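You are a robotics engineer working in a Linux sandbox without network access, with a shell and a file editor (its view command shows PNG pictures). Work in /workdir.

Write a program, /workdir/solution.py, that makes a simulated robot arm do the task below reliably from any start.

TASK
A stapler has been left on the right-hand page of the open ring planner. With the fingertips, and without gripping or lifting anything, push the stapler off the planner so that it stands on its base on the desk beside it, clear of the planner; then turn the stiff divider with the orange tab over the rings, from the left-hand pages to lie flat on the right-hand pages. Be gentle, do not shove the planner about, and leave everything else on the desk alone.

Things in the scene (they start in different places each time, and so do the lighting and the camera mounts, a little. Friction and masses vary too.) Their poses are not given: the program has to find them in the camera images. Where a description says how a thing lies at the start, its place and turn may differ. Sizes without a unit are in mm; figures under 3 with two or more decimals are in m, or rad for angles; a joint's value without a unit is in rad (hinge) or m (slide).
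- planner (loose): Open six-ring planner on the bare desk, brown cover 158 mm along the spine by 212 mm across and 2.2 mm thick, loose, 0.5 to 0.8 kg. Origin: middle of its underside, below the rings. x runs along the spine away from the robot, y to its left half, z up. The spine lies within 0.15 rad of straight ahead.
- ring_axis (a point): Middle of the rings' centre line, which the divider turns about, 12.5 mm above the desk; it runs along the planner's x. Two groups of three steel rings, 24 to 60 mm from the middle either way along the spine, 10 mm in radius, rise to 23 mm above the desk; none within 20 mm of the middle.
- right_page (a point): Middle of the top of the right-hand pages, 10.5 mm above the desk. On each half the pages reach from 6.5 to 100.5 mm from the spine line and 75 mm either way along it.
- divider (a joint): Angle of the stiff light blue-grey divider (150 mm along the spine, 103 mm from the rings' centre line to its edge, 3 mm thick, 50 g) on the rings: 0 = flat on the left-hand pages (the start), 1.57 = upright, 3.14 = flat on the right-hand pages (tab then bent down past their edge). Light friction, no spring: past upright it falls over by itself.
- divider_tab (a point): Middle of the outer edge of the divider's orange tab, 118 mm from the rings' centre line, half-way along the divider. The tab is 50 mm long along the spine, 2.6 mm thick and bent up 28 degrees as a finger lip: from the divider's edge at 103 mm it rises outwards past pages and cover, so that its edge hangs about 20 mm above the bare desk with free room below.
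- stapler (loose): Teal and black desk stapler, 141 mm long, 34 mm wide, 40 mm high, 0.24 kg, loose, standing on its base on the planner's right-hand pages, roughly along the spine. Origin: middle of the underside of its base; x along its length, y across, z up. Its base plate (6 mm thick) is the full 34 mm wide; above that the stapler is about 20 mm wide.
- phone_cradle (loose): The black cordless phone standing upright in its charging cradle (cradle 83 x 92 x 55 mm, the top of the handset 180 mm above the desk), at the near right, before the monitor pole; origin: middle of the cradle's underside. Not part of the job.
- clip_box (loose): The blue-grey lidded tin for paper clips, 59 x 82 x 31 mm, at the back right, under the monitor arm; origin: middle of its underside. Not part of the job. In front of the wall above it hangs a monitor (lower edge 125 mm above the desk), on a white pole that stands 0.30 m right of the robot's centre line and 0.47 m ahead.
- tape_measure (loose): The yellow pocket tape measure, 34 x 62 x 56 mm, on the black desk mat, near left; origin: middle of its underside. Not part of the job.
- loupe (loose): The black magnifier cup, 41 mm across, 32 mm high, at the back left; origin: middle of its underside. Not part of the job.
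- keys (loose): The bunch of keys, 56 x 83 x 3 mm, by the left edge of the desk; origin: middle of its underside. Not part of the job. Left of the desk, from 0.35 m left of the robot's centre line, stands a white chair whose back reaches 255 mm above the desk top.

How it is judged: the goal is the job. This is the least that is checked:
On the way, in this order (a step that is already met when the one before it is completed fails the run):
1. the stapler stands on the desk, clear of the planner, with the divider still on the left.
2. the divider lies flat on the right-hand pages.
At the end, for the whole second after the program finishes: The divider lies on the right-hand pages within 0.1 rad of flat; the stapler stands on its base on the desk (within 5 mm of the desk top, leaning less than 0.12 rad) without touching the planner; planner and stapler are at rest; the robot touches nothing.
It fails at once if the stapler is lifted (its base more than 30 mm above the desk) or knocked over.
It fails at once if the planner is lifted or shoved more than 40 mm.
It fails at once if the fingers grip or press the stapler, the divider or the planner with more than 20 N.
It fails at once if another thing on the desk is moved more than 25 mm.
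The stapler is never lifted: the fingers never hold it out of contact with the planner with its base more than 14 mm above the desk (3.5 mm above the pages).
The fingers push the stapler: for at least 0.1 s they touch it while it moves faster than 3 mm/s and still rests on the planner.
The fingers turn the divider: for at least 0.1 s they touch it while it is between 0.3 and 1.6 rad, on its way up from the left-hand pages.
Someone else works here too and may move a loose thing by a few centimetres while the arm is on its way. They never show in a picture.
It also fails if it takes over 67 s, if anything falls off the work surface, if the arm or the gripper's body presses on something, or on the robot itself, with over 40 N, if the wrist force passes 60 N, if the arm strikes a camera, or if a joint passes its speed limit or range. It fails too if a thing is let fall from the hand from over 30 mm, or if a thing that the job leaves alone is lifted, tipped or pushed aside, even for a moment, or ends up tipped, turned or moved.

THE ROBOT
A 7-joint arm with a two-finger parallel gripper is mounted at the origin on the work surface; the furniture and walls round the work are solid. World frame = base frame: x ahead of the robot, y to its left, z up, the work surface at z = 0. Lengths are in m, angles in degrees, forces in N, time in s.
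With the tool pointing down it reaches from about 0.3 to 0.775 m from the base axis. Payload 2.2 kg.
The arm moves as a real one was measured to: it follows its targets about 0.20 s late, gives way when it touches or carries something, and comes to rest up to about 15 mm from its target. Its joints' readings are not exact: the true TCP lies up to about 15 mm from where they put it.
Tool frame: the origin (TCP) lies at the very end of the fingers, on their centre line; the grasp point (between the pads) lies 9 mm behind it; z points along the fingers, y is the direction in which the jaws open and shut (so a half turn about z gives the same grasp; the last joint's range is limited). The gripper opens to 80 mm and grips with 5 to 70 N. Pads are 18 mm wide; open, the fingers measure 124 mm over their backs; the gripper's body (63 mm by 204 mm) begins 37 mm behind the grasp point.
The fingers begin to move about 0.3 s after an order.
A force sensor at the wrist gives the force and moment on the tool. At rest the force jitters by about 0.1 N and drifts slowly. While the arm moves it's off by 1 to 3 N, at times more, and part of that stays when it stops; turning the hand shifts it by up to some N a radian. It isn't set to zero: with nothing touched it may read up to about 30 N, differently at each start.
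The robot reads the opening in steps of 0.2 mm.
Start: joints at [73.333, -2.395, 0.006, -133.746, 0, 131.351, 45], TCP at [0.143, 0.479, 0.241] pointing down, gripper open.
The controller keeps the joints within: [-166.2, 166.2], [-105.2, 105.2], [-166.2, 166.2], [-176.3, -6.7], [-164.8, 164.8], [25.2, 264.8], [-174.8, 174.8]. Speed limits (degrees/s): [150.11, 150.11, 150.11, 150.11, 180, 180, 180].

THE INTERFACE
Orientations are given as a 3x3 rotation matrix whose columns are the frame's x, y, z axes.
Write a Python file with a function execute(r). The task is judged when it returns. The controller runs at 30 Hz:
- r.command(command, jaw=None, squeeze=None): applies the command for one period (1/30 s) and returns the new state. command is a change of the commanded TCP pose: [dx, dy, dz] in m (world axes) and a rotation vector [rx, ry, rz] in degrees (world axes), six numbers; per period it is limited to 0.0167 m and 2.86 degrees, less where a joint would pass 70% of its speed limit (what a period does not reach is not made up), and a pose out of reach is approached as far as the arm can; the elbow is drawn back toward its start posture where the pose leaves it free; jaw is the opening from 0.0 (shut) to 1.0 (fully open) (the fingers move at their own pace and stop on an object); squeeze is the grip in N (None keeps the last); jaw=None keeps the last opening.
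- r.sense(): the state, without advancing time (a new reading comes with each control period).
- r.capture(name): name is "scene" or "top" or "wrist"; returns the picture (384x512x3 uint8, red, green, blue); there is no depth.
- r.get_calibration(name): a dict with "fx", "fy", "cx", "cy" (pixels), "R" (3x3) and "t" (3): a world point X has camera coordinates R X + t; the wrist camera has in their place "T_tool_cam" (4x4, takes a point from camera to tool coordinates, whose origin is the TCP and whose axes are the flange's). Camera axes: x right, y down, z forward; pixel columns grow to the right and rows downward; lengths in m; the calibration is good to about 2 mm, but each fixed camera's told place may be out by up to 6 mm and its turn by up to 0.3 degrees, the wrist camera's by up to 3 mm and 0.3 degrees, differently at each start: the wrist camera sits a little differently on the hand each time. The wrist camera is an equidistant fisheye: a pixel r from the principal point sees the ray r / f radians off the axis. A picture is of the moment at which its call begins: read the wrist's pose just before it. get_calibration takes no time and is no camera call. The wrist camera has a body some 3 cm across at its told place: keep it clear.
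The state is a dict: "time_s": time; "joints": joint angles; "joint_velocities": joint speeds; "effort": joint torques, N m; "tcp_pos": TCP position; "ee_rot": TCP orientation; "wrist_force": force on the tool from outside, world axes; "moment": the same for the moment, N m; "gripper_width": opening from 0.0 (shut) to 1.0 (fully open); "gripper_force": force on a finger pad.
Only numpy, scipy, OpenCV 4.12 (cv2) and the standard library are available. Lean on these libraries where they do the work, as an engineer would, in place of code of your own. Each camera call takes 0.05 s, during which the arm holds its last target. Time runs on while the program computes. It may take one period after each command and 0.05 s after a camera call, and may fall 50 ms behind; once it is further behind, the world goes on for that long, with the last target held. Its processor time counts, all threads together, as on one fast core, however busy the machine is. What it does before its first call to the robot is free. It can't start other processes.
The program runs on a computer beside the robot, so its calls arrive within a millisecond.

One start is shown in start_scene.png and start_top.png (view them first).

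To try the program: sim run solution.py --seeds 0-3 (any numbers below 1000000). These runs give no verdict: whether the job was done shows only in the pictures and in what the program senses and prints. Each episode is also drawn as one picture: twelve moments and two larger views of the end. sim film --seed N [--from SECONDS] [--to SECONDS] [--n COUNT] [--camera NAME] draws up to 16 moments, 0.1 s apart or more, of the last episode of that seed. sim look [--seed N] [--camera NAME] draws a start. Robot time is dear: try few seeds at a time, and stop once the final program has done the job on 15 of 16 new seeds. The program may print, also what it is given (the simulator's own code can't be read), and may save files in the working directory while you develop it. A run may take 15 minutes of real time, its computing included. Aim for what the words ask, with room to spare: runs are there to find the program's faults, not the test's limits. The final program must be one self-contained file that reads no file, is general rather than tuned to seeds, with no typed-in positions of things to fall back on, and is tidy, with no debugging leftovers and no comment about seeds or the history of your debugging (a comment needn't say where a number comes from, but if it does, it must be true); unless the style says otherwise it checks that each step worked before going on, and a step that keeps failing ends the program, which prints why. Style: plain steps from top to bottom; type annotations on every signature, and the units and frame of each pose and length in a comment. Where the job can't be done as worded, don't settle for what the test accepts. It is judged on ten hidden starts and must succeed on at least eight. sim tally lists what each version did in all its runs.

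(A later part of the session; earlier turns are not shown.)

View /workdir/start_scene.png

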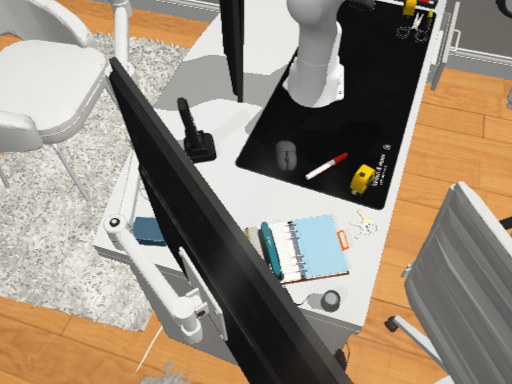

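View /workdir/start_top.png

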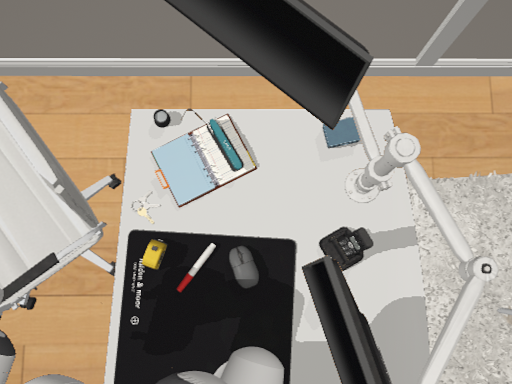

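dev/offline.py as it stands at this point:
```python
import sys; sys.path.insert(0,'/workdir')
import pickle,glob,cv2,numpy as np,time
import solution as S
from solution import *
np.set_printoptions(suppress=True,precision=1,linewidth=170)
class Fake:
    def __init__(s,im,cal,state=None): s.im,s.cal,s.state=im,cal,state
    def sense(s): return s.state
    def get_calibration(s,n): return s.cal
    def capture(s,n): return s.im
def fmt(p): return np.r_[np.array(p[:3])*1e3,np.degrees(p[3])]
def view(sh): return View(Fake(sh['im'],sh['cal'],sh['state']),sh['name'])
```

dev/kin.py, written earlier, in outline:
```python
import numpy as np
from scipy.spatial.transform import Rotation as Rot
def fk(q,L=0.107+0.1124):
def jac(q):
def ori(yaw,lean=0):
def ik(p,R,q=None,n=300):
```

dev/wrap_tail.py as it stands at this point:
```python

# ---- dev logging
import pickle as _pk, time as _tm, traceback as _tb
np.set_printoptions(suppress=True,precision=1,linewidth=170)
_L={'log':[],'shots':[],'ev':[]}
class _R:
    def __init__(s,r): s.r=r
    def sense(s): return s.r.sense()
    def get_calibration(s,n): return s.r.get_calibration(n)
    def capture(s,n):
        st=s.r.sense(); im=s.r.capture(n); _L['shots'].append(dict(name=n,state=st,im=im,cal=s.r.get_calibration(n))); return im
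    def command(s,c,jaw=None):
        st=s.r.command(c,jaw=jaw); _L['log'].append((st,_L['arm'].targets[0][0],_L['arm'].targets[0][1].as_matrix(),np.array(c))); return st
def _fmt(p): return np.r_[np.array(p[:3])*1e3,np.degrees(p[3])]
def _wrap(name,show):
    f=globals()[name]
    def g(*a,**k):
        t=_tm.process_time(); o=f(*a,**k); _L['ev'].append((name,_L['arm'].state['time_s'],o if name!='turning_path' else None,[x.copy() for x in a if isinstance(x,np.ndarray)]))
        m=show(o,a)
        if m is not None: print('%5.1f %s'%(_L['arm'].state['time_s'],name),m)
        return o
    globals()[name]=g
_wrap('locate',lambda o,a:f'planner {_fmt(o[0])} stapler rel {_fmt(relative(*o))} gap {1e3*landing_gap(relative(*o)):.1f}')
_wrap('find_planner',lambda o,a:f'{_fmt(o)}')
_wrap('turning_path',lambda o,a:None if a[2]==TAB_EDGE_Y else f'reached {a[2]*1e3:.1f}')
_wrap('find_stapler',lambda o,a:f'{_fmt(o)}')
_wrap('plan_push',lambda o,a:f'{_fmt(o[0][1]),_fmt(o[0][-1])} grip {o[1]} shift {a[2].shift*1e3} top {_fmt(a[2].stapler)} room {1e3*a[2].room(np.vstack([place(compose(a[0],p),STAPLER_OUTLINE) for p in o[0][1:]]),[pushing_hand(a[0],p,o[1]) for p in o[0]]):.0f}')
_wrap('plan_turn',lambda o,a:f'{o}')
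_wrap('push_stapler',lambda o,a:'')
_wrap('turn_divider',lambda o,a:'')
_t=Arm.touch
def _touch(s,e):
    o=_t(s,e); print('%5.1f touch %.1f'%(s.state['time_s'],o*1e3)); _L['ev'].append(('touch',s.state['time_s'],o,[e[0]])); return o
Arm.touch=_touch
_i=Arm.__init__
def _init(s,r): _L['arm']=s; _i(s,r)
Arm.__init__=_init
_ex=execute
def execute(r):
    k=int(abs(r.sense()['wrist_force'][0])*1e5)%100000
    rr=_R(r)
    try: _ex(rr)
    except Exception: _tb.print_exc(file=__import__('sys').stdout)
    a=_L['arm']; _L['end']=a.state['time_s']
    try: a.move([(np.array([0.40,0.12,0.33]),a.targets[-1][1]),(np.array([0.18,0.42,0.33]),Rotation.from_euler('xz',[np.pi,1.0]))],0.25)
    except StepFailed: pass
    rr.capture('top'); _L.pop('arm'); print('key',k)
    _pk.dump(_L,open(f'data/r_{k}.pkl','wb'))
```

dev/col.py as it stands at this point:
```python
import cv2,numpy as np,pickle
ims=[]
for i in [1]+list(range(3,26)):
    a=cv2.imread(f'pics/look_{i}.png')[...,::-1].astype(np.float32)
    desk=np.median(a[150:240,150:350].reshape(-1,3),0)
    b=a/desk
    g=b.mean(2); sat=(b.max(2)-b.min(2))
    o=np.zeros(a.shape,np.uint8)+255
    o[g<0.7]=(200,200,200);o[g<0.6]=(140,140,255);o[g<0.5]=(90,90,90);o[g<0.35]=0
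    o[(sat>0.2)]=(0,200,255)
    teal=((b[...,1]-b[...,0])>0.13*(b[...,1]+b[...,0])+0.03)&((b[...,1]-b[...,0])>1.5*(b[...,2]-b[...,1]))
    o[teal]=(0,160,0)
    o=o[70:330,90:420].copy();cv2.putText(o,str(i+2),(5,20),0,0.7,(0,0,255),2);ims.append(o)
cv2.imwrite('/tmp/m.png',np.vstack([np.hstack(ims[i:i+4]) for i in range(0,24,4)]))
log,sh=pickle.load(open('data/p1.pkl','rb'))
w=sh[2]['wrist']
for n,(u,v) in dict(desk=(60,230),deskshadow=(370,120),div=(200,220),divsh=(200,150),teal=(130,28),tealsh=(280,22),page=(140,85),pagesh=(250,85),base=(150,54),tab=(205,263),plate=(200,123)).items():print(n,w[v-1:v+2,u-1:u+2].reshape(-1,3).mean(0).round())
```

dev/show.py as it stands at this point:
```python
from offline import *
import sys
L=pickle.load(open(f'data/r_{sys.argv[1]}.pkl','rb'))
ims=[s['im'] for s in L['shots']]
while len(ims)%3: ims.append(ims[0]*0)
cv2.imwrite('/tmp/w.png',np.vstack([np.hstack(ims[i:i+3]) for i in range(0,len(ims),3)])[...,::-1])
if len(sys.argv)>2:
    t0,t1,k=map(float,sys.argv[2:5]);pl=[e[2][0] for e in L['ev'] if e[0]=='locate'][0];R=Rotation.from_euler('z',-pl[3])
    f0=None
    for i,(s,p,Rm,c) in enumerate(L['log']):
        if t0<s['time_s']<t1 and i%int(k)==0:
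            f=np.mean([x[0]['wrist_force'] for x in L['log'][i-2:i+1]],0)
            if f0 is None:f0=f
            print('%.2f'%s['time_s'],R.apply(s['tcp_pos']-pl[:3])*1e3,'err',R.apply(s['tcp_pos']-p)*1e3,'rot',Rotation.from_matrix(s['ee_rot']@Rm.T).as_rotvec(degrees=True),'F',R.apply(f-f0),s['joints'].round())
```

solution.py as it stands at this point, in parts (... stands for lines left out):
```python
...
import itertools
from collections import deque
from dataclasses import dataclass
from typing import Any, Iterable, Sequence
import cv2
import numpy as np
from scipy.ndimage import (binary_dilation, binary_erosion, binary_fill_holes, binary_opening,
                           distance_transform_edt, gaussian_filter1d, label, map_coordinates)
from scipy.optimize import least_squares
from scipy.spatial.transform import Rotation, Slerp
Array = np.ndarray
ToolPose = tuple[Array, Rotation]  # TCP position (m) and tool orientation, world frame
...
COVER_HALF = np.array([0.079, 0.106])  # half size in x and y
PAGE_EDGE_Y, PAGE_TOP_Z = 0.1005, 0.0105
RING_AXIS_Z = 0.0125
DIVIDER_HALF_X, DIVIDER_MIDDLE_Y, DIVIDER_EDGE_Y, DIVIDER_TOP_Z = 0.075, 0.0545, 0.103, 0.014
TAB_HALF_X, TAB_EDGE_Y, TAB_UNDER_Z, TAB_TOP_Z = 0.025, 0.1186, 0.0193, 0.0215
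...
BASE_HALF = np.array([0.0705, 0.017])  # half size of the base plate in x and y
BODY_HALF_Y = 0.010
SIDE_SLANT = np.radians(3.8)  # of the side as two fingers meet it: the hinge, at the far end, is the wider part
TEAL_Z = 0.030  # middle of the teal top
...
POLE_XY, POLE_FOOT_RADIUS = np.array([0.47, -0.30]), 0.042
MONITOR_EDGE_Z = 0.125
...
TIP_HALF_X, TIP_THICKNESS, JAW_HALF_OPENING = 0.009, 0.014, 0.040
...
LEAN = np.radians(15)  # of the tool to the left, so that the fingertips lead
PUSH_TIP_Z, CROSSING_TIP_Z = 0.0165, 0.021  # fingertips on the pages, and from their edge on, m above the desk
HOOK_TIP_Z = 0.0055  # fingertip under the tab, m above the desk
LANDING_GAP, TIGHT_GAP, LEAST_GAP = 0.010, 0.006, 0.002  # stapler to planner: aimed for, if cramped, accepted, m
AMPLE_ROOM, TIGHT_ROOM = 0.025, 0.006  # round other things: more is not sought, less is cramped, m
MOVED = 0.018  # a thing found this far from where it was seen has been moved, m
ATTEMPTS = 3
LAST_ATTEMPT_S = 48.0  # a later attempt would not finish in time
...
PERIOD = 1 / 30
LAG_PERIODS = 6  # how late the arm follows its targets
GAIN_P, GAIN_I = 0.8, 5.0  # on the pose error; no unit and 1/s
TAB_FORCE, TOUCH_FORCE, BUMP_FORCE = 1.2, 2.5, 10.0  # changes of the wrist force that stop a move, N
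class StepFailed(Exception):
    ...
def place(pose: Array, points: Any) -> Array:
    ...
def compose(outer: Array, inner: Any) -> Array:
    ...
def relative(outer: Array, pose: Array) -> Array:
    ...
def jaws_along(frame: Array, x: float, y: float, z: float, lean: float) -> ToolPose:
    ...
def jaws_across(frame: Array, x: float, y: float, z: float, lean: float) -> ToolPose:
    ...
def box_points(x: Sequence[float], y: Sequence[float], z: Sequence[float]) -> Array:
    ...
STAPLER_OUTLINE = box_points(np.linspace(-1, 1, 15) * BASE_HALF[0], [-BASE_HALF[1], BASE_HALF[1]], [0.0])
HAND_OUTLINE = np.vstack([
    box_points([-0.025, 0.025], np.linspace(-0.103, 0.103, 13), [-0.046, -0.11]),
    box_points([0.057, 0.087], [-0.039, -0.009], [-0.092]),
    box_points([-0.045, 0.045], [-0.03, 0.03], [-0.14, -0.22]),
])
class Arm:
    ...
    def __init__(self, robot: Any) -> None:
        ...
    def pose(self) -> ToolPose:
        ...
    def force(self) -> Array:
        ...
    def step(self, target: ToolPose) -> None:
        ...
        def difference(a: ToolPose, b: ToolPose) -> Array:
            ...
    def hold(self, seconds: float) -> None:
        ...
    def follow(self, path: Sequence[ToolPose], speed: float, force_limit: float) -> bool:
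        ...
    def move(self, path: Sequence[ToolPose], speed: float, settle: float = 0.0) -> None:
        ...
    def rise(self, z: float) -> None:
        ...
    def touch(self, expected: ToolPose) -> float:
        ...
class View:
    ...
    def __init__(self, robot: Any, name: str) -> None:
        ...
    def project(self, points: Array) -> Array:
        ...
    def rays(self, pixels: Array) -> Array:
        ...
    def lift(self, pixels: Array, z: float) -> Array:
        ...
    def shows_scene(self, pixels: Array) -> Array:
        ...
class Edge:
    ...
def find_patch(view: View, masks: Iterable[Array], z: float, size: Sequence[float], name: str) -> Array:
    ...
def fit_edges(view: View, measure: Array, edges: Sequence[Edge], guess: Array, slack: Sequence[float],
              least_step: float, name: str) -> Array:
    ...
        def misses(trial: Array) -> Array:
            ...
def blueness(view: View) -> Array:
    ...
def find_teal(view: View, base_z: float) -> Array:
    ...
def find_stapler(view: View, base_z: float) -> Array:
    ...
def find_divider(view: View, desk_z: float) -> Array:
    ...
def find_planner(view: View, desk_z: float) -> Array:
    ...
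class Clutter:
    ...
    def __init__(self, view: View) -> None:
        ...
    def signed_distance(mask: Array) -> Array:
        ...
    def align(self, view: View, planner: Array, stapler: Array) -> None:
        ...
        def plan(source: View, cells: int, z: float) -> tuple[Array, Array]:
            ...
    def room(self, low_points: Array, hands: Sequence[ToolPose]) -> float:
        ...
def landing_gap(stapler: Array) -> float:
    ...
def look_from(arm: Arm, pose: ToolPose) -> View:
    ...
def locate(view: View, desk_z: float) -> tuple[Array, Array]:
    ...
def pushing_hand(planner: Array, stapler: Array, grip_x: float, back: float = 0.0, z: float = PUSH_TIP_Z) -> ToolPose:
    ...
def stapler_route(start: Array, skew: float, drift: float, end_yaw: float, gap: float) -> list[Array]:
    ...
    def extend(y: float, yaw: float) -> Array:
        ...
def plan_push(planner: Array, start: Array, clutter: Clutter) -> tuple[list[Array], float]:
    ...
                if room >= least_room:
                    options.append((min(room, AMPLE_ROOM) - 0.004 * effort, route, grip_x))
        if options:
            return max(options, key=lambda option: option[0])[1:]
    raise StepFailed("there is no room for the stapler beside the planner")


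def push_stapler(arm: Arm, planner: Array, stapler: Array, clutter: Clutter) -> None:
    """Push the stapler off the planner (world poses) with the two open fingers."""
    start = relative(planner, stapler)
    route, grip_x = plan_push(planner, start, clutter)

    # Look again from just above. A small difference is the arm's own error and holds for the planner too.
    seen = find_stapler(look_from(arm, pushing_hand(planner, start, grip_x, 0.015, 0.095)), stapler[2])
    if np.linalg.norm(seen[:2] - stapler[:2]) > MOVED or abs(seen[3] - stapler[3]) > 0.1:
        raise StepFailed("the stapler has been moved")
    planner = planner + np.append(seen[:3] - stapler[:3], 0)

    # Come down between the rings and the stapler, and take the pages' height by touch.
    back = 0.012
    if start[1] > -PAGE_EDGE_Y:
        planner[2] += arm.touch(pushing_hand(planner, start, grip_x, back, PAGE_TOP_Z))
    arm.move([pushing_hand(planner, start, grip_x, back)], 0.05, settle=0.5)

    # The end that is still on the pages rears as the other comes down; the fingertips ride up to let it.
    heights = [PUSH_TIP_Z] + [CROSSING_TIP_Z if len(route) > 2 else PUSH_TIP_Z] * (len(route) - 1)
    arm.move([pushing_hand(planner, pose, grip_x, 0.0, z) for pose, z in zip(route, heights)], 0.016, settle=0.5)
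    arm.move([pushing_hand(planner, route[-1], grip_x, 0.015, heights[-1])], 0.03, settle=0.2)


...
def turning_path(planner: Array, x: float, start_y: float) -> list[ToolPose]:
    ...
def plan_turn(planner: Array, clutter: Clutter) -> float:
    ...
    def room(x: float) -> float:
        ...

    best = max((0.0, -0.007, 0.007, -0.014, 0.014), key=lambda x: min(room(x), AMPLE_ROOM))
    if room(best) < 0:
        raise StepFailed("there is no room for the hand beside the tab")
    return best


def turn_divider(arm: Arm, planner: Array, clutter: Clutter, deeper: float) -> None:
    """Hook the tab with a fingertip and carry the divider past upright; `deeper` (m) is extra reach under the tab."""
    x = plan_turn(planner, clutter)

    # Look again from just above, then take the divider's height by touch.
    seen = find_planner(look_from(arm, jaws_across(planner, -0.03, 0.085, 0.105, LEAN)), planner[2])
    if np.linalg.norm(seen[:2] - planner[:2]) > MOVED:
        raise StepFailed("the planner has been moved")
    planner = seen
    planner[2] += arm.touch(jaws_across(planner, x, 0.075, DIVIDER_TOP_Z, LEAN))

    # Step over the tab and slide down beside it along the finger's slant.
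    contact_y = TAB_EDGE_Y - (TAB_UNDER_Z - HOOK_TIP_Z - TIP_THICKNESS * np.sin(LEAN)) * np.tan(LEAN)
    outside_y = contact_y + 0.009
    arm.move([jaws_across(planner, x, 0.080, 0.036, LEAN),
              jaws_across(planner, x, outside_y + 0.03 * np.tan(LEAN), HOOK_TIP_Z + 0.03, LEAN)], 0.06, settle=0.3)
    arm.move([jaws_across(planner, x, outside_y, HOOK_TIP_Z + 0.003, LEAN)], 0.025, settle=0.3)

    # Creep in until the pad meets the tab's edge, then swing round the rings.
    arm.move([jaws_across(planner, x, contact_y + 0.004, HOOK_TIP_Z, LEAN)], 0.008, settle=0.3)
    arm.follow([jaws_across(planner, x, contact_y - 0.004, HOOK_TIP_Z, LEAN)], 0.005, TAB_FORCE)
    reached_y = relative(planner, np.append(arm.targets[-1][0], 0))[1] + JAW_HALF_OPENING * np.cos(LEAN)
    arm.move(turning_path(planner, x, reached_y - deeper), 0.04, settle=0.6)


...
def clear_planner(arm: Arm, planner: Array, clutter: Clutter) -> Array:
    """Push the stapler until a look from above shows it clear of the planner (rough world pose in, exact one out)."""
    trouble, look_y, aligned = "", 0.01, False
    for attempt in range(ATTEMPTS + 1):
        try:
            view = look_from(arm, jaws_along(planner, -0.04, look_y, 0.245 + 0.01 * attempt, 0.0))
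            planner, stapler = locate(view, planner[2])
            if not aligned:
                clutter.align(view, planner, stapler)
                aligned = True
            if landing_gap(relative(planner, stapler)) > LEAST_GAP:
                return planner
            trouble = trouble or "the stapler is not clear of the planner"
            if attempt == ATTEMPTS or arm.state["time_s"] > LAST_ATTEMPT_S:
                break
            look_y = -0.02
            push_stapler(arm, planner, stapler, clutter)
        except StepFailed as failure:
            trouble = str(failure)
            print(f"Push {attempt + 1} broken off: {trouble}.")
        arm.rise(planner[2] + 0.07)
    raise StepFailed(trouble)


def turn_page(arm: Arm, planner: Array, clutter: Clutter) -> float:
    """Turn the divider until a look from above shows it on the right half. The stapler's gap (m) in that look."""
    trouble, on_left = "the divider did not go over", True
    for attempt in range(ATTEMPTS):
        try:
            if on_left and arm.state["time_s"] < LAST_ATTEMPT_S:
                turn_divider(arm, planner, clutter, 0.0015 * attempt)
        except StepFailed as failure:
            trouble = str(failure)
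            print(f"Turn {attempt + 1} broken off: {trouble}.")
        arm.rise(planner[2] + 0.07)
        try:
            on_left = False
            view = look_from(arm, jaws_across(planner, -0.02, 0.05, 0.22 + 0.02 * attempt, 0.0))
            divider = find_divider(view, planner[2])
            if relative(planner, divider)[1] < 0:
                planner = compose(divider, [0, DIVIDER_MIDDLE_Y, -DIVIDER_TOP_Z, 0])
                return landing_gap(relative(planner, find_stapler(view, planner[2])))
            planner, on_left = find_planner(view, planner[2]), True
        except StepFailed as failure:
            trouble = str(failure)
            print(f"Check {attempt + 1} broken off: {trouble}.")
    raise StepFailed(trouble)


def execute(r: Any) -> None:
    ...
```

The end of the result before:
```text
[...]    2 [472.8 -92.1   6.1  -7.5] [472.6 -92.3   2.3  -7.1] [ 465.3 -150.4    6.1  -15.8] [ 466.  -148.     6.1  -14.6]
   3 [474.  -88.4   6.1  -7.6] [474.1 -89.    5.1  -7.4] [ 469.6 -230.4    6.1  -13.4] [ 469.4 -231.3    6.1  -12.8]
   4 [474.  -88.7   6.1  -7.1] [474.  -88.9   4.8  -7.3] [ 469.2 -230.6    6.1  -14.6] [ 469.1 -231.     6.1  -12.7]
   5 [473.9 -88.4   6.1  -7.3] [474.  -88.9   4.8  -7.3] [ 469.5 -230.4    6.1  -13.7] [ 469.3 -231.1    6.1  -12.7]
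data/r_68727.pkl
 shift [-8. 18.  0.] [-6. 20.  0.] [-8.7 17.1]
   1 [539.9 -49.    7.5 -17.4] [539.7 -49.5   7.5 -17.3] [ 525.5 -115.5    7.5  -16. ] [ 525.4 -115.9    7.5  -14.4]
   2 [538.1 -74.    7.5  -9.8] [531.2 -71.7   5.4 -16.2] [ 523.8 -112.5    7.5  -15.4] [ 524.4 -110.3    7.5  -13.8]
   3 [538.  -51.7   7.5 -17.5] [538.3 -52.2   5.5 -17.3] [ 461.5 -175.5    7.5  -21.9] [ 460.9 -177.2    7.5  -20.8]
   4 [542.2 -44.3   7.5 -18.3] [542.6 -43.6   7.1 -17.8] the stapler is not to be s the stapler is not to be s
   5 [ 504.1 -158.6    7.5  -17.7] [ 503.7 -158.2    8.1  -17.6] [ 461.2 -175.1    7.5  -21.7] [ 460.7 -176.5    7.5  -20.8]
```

```bash
cd /workdir; cat > dev/summ.py <<'E'
import sys;sys.path.insert(0,'dev')
from offline import *
rows=[]
for k in sys.argv[1:]:
    L=pickle.load(open(f'data/r_{k}.pkl','rb'));a,b=L['shots'][0]['im'],L['shots'][-1]['im']
    d=np.clip(np.abs(a.astype(int)-b).max(2)*3,0,255).astype(np.uint8)
    last=[s['im'] for s in L['shots'] if s['name']=='wrist'][-1]
    cr=lambda x:cv2.resize(x[95:300,115:400],None,fx=1.4,fy=1.4,interpolation=cv2.INTER_CUBIC)
    r=np.hstack([cr(a),cr(b),cr(np.dstack([d]*3)),cv2.resize(last,(383,287))]).copy();cv2.putText(r,k,(5,20),0,0.7,(255,0,0),2);rows.append(r)
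    t=np.array([x[0]['time_s'] for x in L['log']]);F=np.array([x[0]['wrist_force'] for x in L['log']]);from scipy.ndimage import uniform_filter1d;F=uniform_filter1d(F,3,axis=0)
    q=np.array([x[0]['joints'] for x in L['log']]);ev=L['ev'];s=''
    for i,e in enumerate(ev):
        if e[0] in('push_stapler','turn_divider'):
            t0=[x[1] for x in ev[:i] if x[0]=='touch'];t0=t0[-1]+1.2 if t0 else e[1]-3
            m=(t>t0)&(t<e[1]);f=F[m]-F[m][:6].mean(0);s+=' %s horiz %.1f z %.1f..%.1f;'%(e[0],np.linalg.norm(f[:,:2],axis=1).max(),f[:,2].min(),f[:,2].max())
    # planner movement from the cover's outline in the two top pictures
    v=view(L['shots'][0]);c=Clutter(v);pl=[e[2] for e in ev if e[0]=='locate'][0];P=pl[0]*[1,1,0,1]+np.r_[(c.stapler-pl[1])[:2],0,0]
    g=np.stack(np.meshgrid(np.arange(-.095,.095,.001),np.arange(-.12,.13,.001),[0.006],indexing='ij'),-1)[:,:,0];px=v.project(place(P,g.reshape(-1,3)).reshape(g.shape)).astype(np.float32)
    A,B=[cv2.remap(x.astype(np.float32).mean(2),px,None,cv2.INTER_CUBIC) for x in (a,b)]
    M=np.zeros(A.shape,np.float32);M[30:160,108:132]=1;M[10:24,110:230]=1;M[166:180,110:230]=1;M[10:60,218:234]=1;M[130:180,218:234]=1
    r=cv2.matchTemplate(B,A[10:-10,10:-10].copy(),cv2.TM_CCOEFF_NORMED,mask=M[10:-10,10:-10].copy());i=np.array(np.unravel_index(np.nan_to_num(r).argmax(),r.shape))-10
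    print(k,'T %.1f'%L.get('end',0),s,'planner moved mm',i,'(%.2f)'%r.max(),'q',q.min(0).round(),q.max(0).round())
cv2.imwrite('/tmp/m.png',np.vstack(rows)[...,::-1])
E
cat > dev/go.sh <<'E'
cd /workdir; cat solution.py dev/wrap_tail.py > dev/logged.py; sim run dev/logged.py --seeds $1 | tee /tmp/out.txt | grep -v -e find_stapler -e drawn
python3 dev/summ.py $(grep -o 'key [0-9]*' /tmp/out.txt | cut -d' ' -f2)
E
bash dev/go.sh 5,14,21,23
```

View /tmp/m.png

```text
seed 5: ran (50.98 s, 0.39 s of it while the program computed)
  peaks (forces smoothed over 0.04 s; joint_speed as a share of its limit): {'wrist_N': 8.32, 'joint_speed': 0.38}
  printed:
      3.9 find_planner [530.3  24.9   5.4 -16.1]
      3.9 locate planner [530.3  24.9   5.4 -16.1] stapler rel [ -6.7 -67.3  10.5  -8.9] gap -73.8
      3.9 plan_push (array([ -6.2, -94.5,   0. , -17. ]), array([  -4.7, -146.6,    0. ,    0. ])) grip 0.0 shift [-16.  14.   0.] top [489.  -25.9  10.5 -24.2] room 34
      8.6 touch 0.0
     16.4 push_stapler 
     18.9 find_planner [529.6  22.4   4.1 -16.2]
     18.9 locate planner [529.6  22.4   4.1 -16.2] stapler rel [ -10.  -137.4    0.    -2.7] gap -0.2
     18.9 plan_push (array([ -10.2, -146.6,    0. ,    0. ]), array([ -10.2, -146.6,    0. ,    0. ])) grip 0.0 shift [-16.  14.   0.] top [489.  -25.9  10.5 -24.2] room 28
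     25.4 push_stapler 
     27.9 find_planner [529.6  22.    4.1 -16.3]
     27.9 locate planner [529.6  22.    4.1 -16.3] stapler rel [  -9.5 -150.9    0.    -0.2] gap 14.2
     27.9 plan_turn -0.007
     31.1 find_planner [529.9  26.7   2.9 -15.4]
     34.3 touch 1.5
     39.1 turning_path reached 118.6
     45.2 turn_divider 
    Done: the divider lies on the right, the stapler stands 14 mm clear.
    key 39395
seed 14: ran (11.34 s, 0.47 s of it while the program computed)
  peaks (forces smoothed over 0.04 s; joint_speed as a share of its limit): {'wrist_N': 1.56, 'joint_speed': 0.31}
  printed:
      4.3 find_planner [ 507.5 -114.3    6.7  -19.9]
      4.3 locate planner [ 507.5 -114.3    6.7  -19.9] stapler rel [  0.1 -65.4  10.5   3. ] gap -72.7
    Push 1 broken off: there is no room for the stapler beside the planner.
      5.4 find_planner [ 506.3 -116.8    5.   -20. ]
      5.4 locate planner [ 506.3 -116.8    5.   -20. ] stapler rel [  0.1 -65.3  10.5   3.3] gap -73.0
    Push 2 broken off: there is no room for the stapler beside the planner.
      6.4 find_planner [ 505.7 -117.6    4.8  -20.1]
      6.4 locate planner [ 505.7 -117.6    4.8  -20.1] stapler rel [ -0.3 -65.1  10.5   3.4] gap -73.3
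    Push 3 broken off: there is no room for the stapler beside the planner.
      7.5 find_planner [ 505.7 -118.4    4.9  -20.1]
      7.5 locate planner [ 505.7 -118.4    4.9  -20.1] stapler rel [ -0.2 -65.2  10.5   3.3] gap -73.1
    Stopped: there is no room for the stapler beside the planner.
    key 54537
seed 21: stopped at 22.22 s: the arm or the gripper's body pressed on something with over 40 N (arm wrist1 on monitor_arm c3) (22.22 s, 0.34 s of it while the program computed)
  peaks (forces smoothed over 0.04 s; joint_speed as a share of its limit): {'wrist_N': 6.3, 'joint_speed': 0.37}
  printed:
      4.2 find_planner [476.1 -86.7   5.8  -7.4]
      4.2 locate planner [476.1 -86.7   5.8  -7.4] stapler rel [  1.1 -62.4  10.5  -7.7] gap -78.1
      4.2 plan_push (array([  5.6, -94.5,   0. ,  24. ]), array([  24.1, -144.1,    0. ,   10. ])) grip 0.01 shift [-8. 20.  0.] top [ 460.8 -129.    10.5  -15.2] room 10
      8.9 touch -1.1
     17.1 push_stapler 
     19.6 find_planner [474.3 -89.6   5.   -7.4]
     19.6 locate planner [474.3 -89.6   5.   -7.4] stapler rel [  23.1 -137.1    0.     8.9] gap -0.9
     19.6 plan_push (array([  20.2, -150.9,    0. ,   -5. ]), array([  20.2, -150.9,    0. ,   -5. ])) grip 0.01 shift [-8. 20.  0.] top [ 460.8 -129.    10.5  -15.2] room 9
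seed 23: ran (53.32 s, 0.3 s of it while the program computed)
  peaks (forces smoothed over 0.04 s; joint_speed as a share of its limit): {'wrist_N': 8.24, 'joint_speed': 0.37}
  printed:
      4.3 find_planner [522.1 -92.6   9.8 -35.1]
      4.3 locate planner [522.1 -92.6   9.8 -35.1] stapler rel [  0.  -63.   10.5  -6. ] gap -76.7
      4.3 plan_push (array([ -8.4, -94.5,   0. , -24. ]), array([ -26.3, -146.5,    0. ,   -5. ])) grip -0.01 shift [-8. 14.  0.] top [ 478.  -130.2   10.5  -39.9] room 17
      9.2 touch -4.1
     17.6 push_stapler 
     20.1 find_planner [521.2 -95.4   9.1 -35. ]
     20.1 locate planner [521.2 -95.4   9.1 -35. ] stapler rel [ -25.6 -135.7    0.    -6.2] gap -1.9
     20.1 plan_push (array([ -26.1, -146.6,    0. ,    0. ]), array([ -26.1, -146.6,    0. ,    0. ])) grip 0.0 shift [-8. 14.  0.] top [ 478.  -130.2   10.5  -39.9] room 18
     26.6 push_stapler 
     29.2 find_planner [521.2 -96.    8.9 -35.1]
     29.2 locate planner [521.2 -96.    8.9 -35.1] stapler rel [ -25.  -146.1    0.    -0.1] gap 9.5
     29.2 plan_turn 0.0
     32.4 find_planner [522.3 -86.6   6.7 -34.6]
     35.8 touch -2.1
     40.8 turning_path reached 116.7
     46.8 turn_divider 
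    Done: the divider lies on the right, the stapler stands 9 mm clear.
    key 9775
4 run
39395 T 46.7  push_stapler horiz 2.3 z -1.1..2.2; push_stapler horiz 2.3 z -2.3..2.2; turn_divider horiz 2.2 z -0.8..1.1; planner moved mm [ 0 -1] (0.90) q [   3.  -28.  -27. -150.  -35.  117.  -26.] [  73.   34.   13. -117.    5.  158.   90.]
54537 T 7.5  planner moved mm [0 0] (1.00) q [  -4.  -33.  -33. -155.  -15.  116.  -37.] [  73.   -2.   32. -134.   14.  131.   45.]
9775 T 48.2  push_stapler horiz 2.1 z -0.7..2.5; push_stapler horiz 3.5 z -1.5..3.7; turn_divider horiz 2.2 z -0.6..1.4; planner moved mm [ 0 -1] (0.75) q [ -10.  -29.  -29. -153.  -31.  116.  -19.] [  73.   36.   13. -112.    6.  157.   93.]
```

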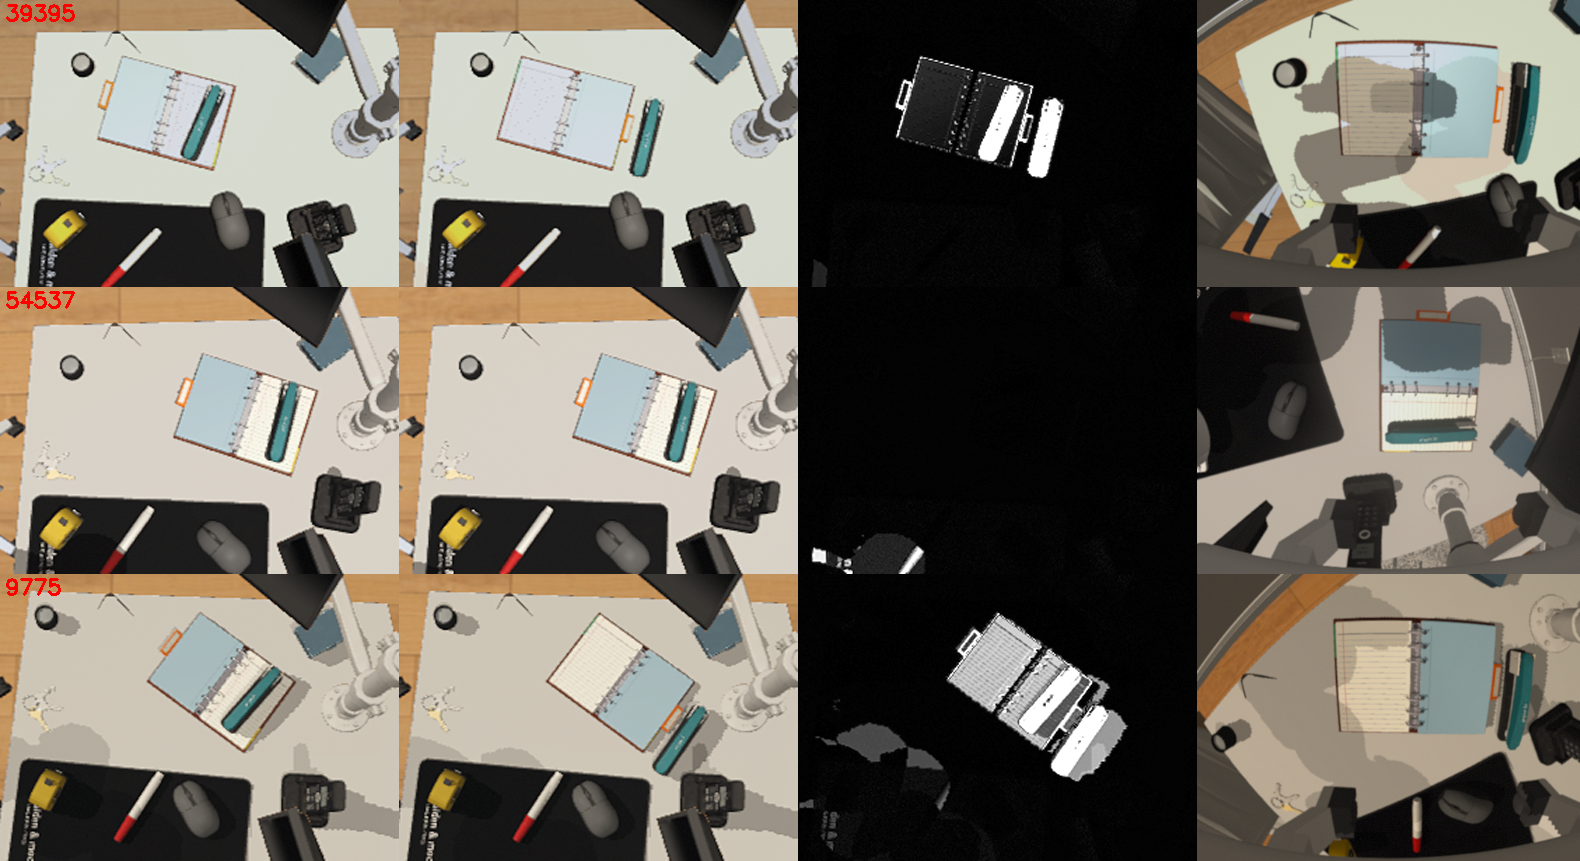

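```bash
cd /workdir; sim film --seed 21 --from 15.5 --to 22.2 --n 4 --camera top; sim film --seed 21 --from 15.5 --to 22.2 --n 4 --camera scene; ls pics | grep part;  python3 -c "
import pickle,cv2,numpy as np
log,sh=pickle.load(open('data/p1.pkl','rb'))
d=sh[0]
def grid(im,x0,y0,w,h,k):
    o=cv2.resize((255*(im[y0:y0+h,x0:x0+w]/255.)**.6).astype(np.uint8),None,fx=k,fy=k,interpolation=cv2.INTER_CUBIC)
    for x in range((x0//20+1)*20,x0+w,20):
        cv2.putText(o,str(x),((x-x0)*k,12),0,0.4,(255,0,0))
        for y in range((y0//20+1)*20,y0+h,20):
            cv2.drawMarker(o,((x-x0)*k+k//2,(y-y0)*k+k//2),(255,0,0),0,5); cv2.putText(o,str(y),(0,(y-y0)*k),0,0.4,(255,0,0))
    return o
cv2.imwrite('/tmp/w.png',np.hstack([grid(d['top'],290,100,220,284,3),grid(d['scene'],70,0,230,284,3)])[...,::-1])
"
```

View /tmp/w.png

```text
picture: /workdir/pics/part_1_21.png
picture: /workdir/pics/part_2_21.png
part_0_0.png
part_1_21.png
part_2_21.png
```

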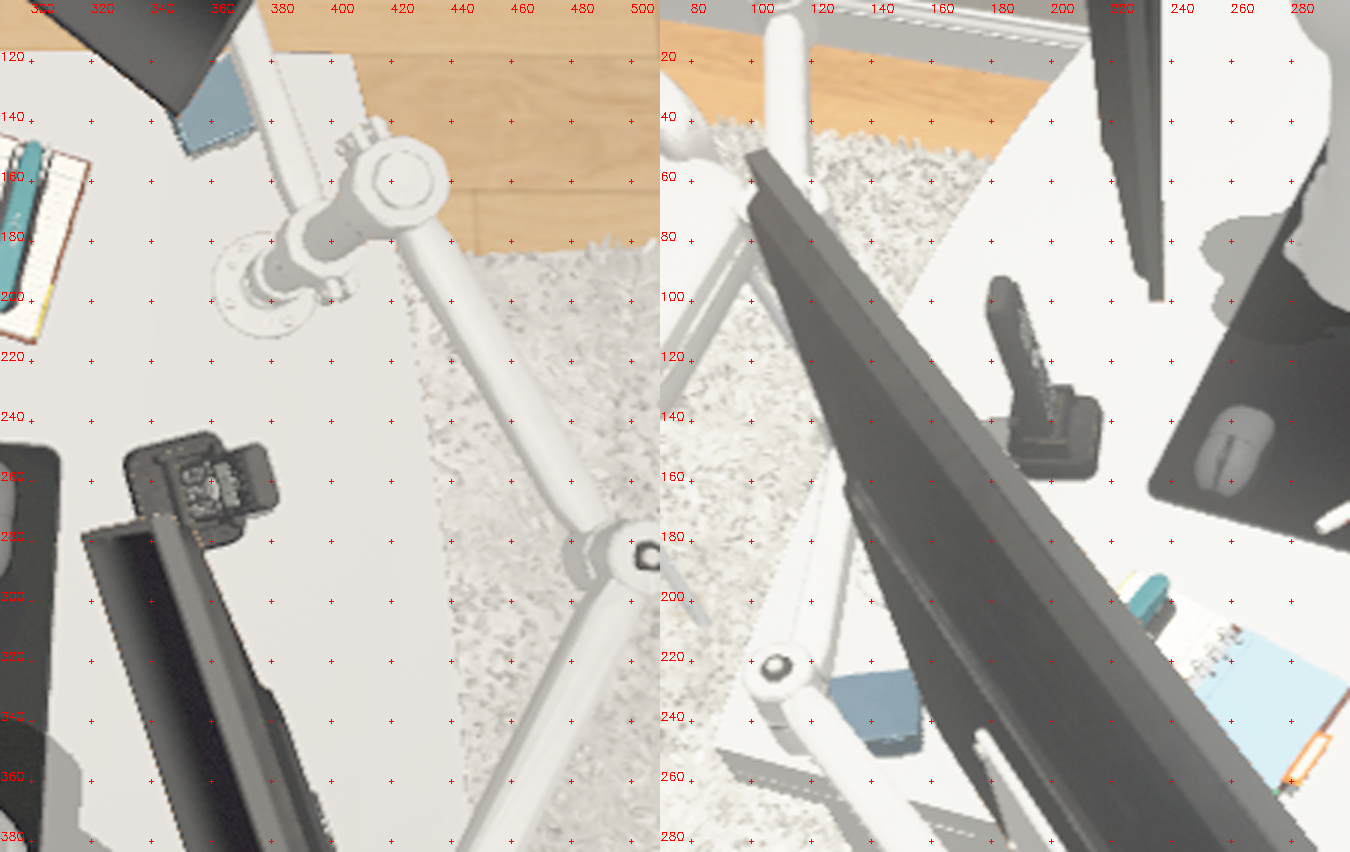

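View /workdir/pics/part_1_21.png

View /workdir/pics/part_2_21.png

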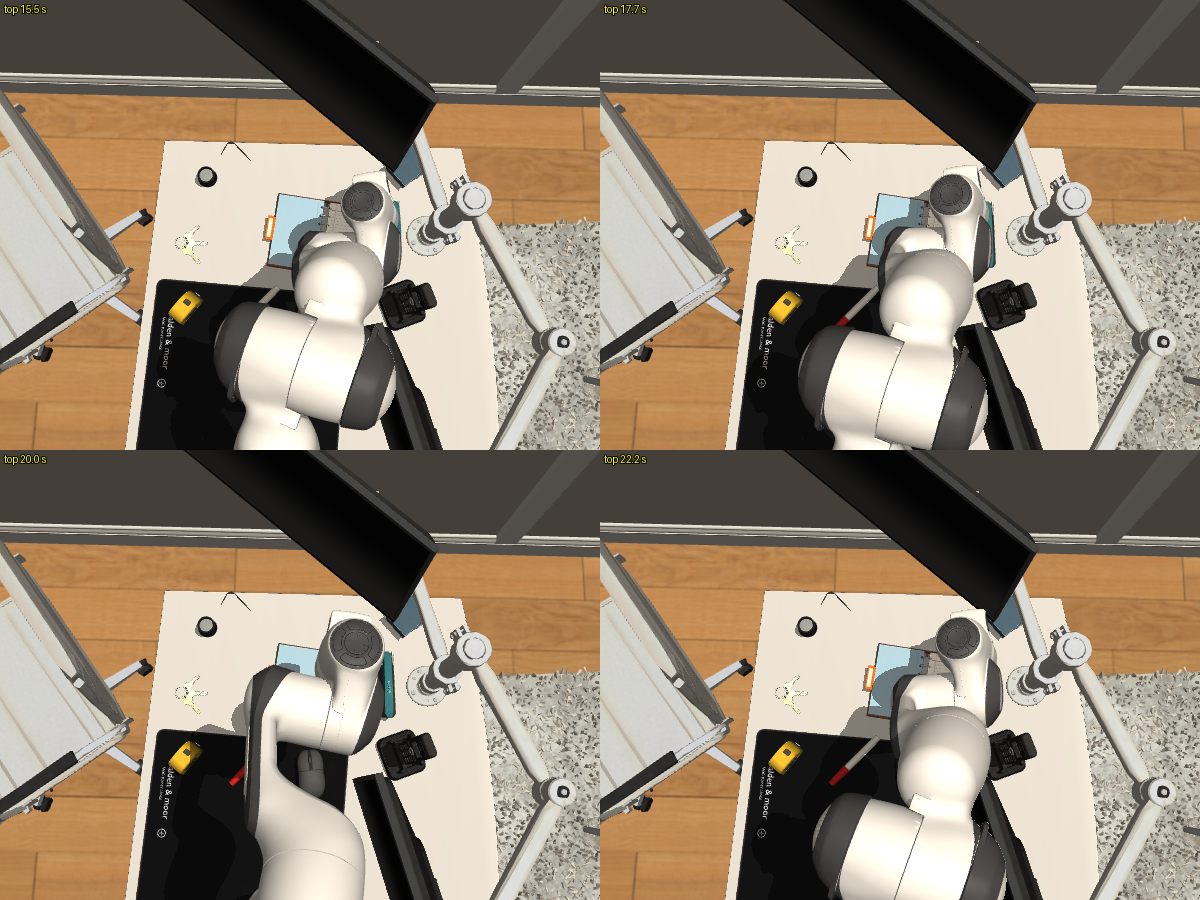

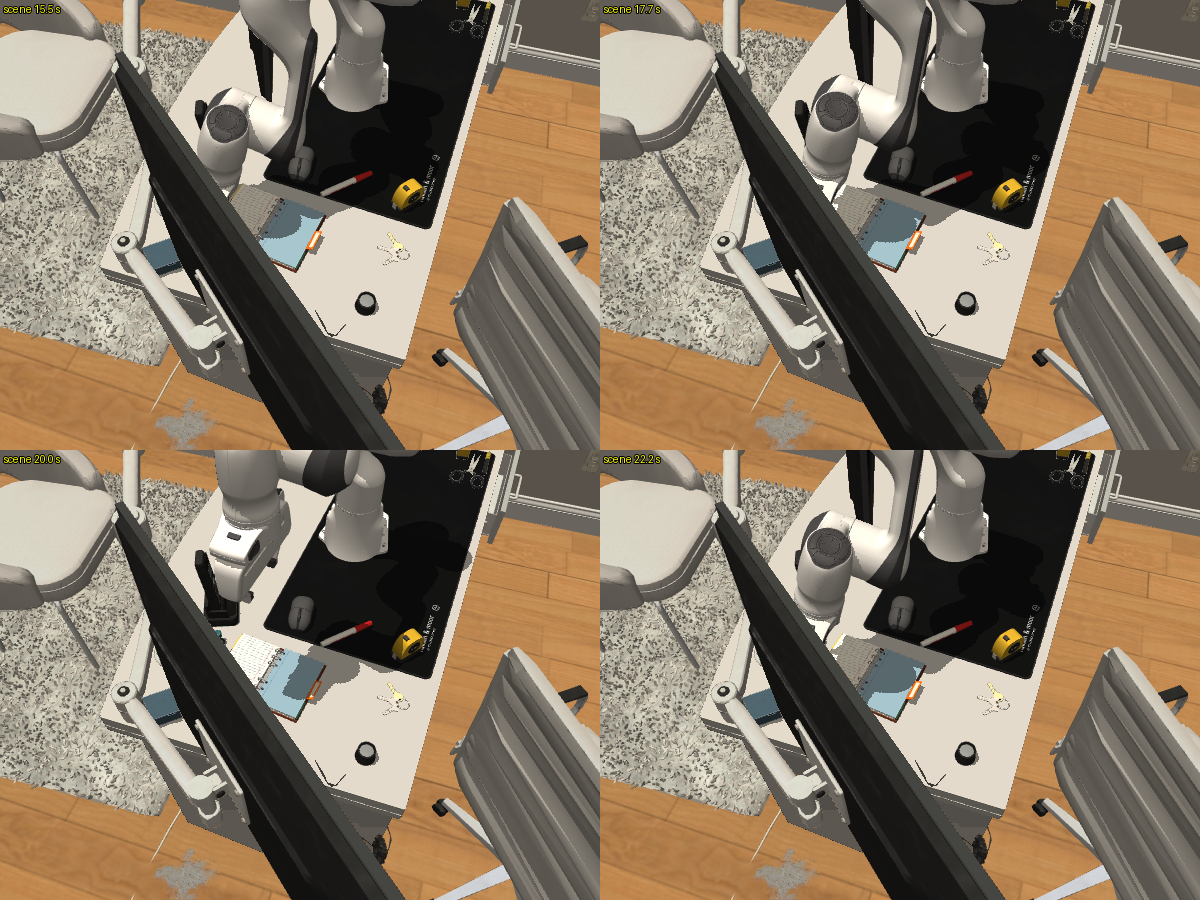

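```bash
cd /workdir; cat > dev/fore.py <<'E'
import sys;sys.path.insert(0,'dev')
from offline import *
from kin import fk,ik
d=pickle.load(open('data/p0_68727.pkl','rb'))
def P(c): return np.array([[c['fx'],0,c['cx']],[0,c['fy'],c['cy']],[0,0,1]])@np.c_[c['R'],c['t']]
X=cv2.triangulatePoints(P(d['c_top']),P(d['c_scene']),np.array([317,279.]),np.array([237,100.]))[:,0];X=X[:3]/X[3]
v=View(Fake(d['top'],d['c_top']),'top')
if __name__=='__main__':
  print(X*1e3)
  for z in (.125,.4,.45,.5):print(z,v.lift(np.array([[317,279.],[341,272],[352,384],[375,384]]),z)[:,:2].ravel()*1e3)
M=np.array([[0.283-s*0.93+0.006,-0.142-s*0.36-0.008,z] for s in np.linspace(0,.2,11) for z in np.linspace(.125,.47,24)])
def clear(q):
    T,Ts=fk(q);w=Ts[4][:3,3];ax=-Ts[4][:3,2];el=Ts[3][:3,3]
    A=np.vstack([np.linspace(w+0.2*ax,w+0.3*ax,6),np.linspace(w+0.3*ax,el,5)]);B=np.linspace(w,w+0.02*Ts[5][:3,2],2)
    f=lambda A:np.linalg.norm(A[:,None]-M,axis=2).min()
    return f(A)*1e3,f(B)*1e3,f(np.linspace(el,el+0.06*np.sign(-Ts[3][1,2])*Ts[3][:3,2],3))*1e3
if __name__=='__main__':
  for f in sorted(glob.glob('data/r_*.pkl')):
    L=pickle.load(open(f,'rb'));lg=[x[0] for x in L['log'][::5]];c=np.array([clear(np.radians(s['joints'])) for s in lg]);i=c[:,0].argmin()
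    print(f,c.min(0),'t %.1f'%lg[i]['time_s'],lg[i]['tcp_pos']*1e3,lg[i]['joints'].round())
  pl=np.array([.4743,-.0896,.005,np.radians(-7.4)])
  from kin import jac
  def track(q,p,R):
    for i in range(30):
        T,_=fk(q);q=q+0.3*np.linalg.pinv(jac(q))@np.r_[p-T[:3,3],(R*Rotation.from_matrix(T[:3,:3]).inv()).as_rotvec()]
    return q
  L=pickle.load(open('data/r_49919.pkl','rb'));q0=np.radians(L['shots'][3]['state']['joints']);print(np.degrees(q0))
  for lean in (15,22,30):
    S.LEAN=np.radians(lean)
    for yaw in (9,0,-10):
      q=q0
      o=[]
      for z in (.095,.06,.0165):
        q=track(q,*pushing_hand(pl,np.array([.023,-.137,0,np.radians(yaw)]),.01,.015,z));o.append(clear(q)[0])
      print(lean,yaw,np.round(o),np.degrees(q).round())
E
python3 dev/fore.py
```

```text
[ 270.6 -125.8  169.7]
0.125 [ 271.8 -132.2  286.7 -183.7   57.9 -201.    58.  -248.5]
0.4 [ 267.  -101.8  278.5 -141.7  101.4 -155.1  101.5 -191.8]
0.45 [ 266.1  -96.3  277.  -134.   109.3 -146.7  109.4 -181.5]
0.5 [ 265.2  -90.8  275.5 -126.4  117.2 -138.4  117.3 -171.2]
data/r_13522.pkl [165.6 170.1 179.9] t 15.4 [478.2 -53.3  21.4] [  13.   27.  -16. -136.  -18.  156.  -11.]
data/r_39395.pkl [130.4 145.8 160.3] t 24.4 [481.6 -89.9  23.2] [   4.   26.  -12. -135.  -25.  158.  -16.]
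data/r_49919.pkl [ 69.5  74.3 136.9] t 13.6 [ 475.1 -175.1   32.2] [  -2.   26.  -18. -138.  -29.  169.  -45.]
data/r_54537.pkl [167.6  87.7 211.6] t 5.7 [ 466.6 -112.3  257.6] [   5.   -7.  -18. -136.   -3.  128.  -36.]
data/r_68727.pkl [ 90.9 103.2 152.3] t 15.6 [ 455.9 -149.    24.6] [   1.   25.  -16. -138.  -24.  160.  -19.]
data/r_9775.pkl [ 62.1  81.5 139.6] t 26.2 [ 429.5 -172.    27. ] [  -7.   23.  -12. -139.  -26.  157.   -8.]
[  -2.7  -13.1   -9.2 -143.4   -2.6  130.1  -47.6]
15 9 [59. 60. 70.] [  -5.   29.  -16. -134.  -26.  166.  -43.]
15 0 [64. 67. 75.] [  -5.   29.  -15. -131.  -24.  162.  -36.]
15 -10 [70. 73. 80.] [  -5.   30.  -14. -129.  -22.  158.  -29.]
22 9 [62. 64. 75.] [  -2.   29.  -19. -133.  -47.  165.  -23.]
22 0 [70. 73. 82.] [  -3.   30.  -16. -130.  -41.  159.  -20.]
22 -10 [79. 81. 89.] [  -4.   31.  -15. -127.  -35.  154.  -16.]
30 9 [70. 72. 83.] [  -3.   29.  -17. -131.  -66.  158.   -5.]
30 0 [80. 83. 92.] [  -3.   30.  -15. -129.  -56.  153.   -5.]
30 -10 [ 91.  94. 101.] [  -3.   32.  -13. -125.  -47.  147.   -4.]
```

```bash
cd /workdir; cat > dev/fore2.py <<'E'
import sys;sys.path.insert(0,'dev')
from fore import *
from kin import jac
def track(q,p,R,n=40):
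    T,_=fk(q);p0=T[:3,3];R0=Rotation.from_matrix(T[:3,:3]);rv=(R*R0.inv()).as_rotvec()
    for i in list(range(1,n+1))+[n]*3:
        pi=p0+(p-p0)*i/n;Ri=Rotation.from_rotvec(rv*i/n)*R0
        T,_=fk(q);q=q+np.linalg.pinv(jac(q))@np.r_[pi-T[:3,3],(Ri*Rotation.from_matrix(T[:3,:3]).inv()).as_rotvec()]
    return q
if __name__=='__main__':
 q0=np.radians([-2.7,-13.1,-9.2,-143.4,-2.6,130.1,-47.6])
 for st in [(.48,-.24,3),(.48,-.24,15),(.46,-.21,20),(.43,-.21,-40),(.42,-.24,-30),(.45,-.25,-20),(.44,-.20,10),(.5,-.2,35),(.5,.04,0),(.55,.04,25)]:
  o=[]
  for lean in (15,30,35,40):
    S.LEAN=np.radians(lean);pl=np.array([st[0],st[1],.005,np.radians(st[2])])
    q=track(q0,*pushing_hand(pl,np.zeros(4),0,.06,.0165));q=track(q,*pushing_hand(pl,np.zeros(4),0,0,.0165))
    T,Ts=fk(q);o.append('%3.0f q5 %4.0f q6 %3.0f bulge %s |'%(clear(q)[0],np.degrees(q[4]),np.degrees(q[5]),((Ts[4][:3,3]-0.11*Ts[5][:3,2])*1e3).round().astype(int)))
  print(st,*o)
E
python3 dev/fore2.py
```

```text
(0.48, -0.24, 3)  51 q5  -27 q6 168 bulge [376 -66 206] |  70 q5  -67 q6 163 bulge [ 325 -102  200] |  77 q5  -76 q6 158 bulge [ 323 -107  201] |  86 q5  -82 q6 152 bulge [ 322 -106  200] |
(0.48, -0.24, 15)  39 q5  -30 q6 173 bulge [358 -72 203] |  58 q5  -84 q6 169 bulge [ 301 -146  205] |  62 q5  -95 q6 163 bulge [ 302 -153  209] |  68 q5 -101 q6 157 bulge [ 303 -151  209] |
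(0.46, -0.21, 20)  35 q5  -40 q6 176 bulge [316 -64 205] |  51 q5  -98 q6 167 bulge [ 280 -151  216] |  57 q5 -106 q6 161 bulge [ 281 -150  218] |  65 q5 -110 q6 154 bulge [ 282 -145  217] |
(0.43, -0.21, -40)  66 q5  -18 q6 155 bulge [391 -37 225] |  96 q5  -34 q6 141 bulge [392 -23 215] | 108 q5  -37 q6 136 bulge [397 -16 211] | 119 q5  -40 q6 131 bulge [404  -9 205] |
(0.42, -0.24, -30)  43 q5  -22 q6 160 bulge [368 -61 219] |  71 q5  -44 q6 148 bulge [354 -56 211] |  82 q5  -48 q6 143 bulge [356 -50 207] |  94 q5  -51 q6 138 bulge [360 -44 202] |
(0.45, -0.25, -20)  49 q5  -22 q6 161 bulge [385 -68 214] |  74 q5  -48 q6 152 bulge [358 -69 204] |  84 q5  -54 q6 147 bulge [357 -66 201] |  95 q5  -58 q6 142 bulge [358 -61 197] |
(0.44, -0.2, 10)  40 q5  -42 q6 173 bulge [303 -56 210] |  56 q5  -87 q6 162 bulge [ 273 -110  216] |  66 q5  -93 q6 156 bulge [ 274 -109  217] |  77 q5  -97 q6 150 bulge [ 274 -102  215] |
(0.5, -0.2, 35)  47 q5  -32 q6 178 bulge [348 -54 200] |  67 q5 -113 q6 174 bulge [ 314 -193  219] |  66 q5 -122 q6 167 bulge [ 316 -192  222] |  69 q5 -127 q6 160 bulge [ 315 -186  221] |
(0.5, 0.04, 0) 212 q5  -32 q6 154 bulge [358 147 225] | 231 q5  -49 q6 140 bulge [351 156 217] | 237 q5  -52 q6 135 bulge [351 165 213] | 241 q5  -55 q6 129 bulge [351 174 207] |
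(0.55, 0.04, 25) 206 q5  -35 q6 160 bulge [377 131 212] | 221 q5  -65 q6 151 bulge [356 105 203] | 226 q5  -71 q6 146 bulge [354 105 201] | 230 q5  -76 q6 141 bulge [352 109 197] |
```

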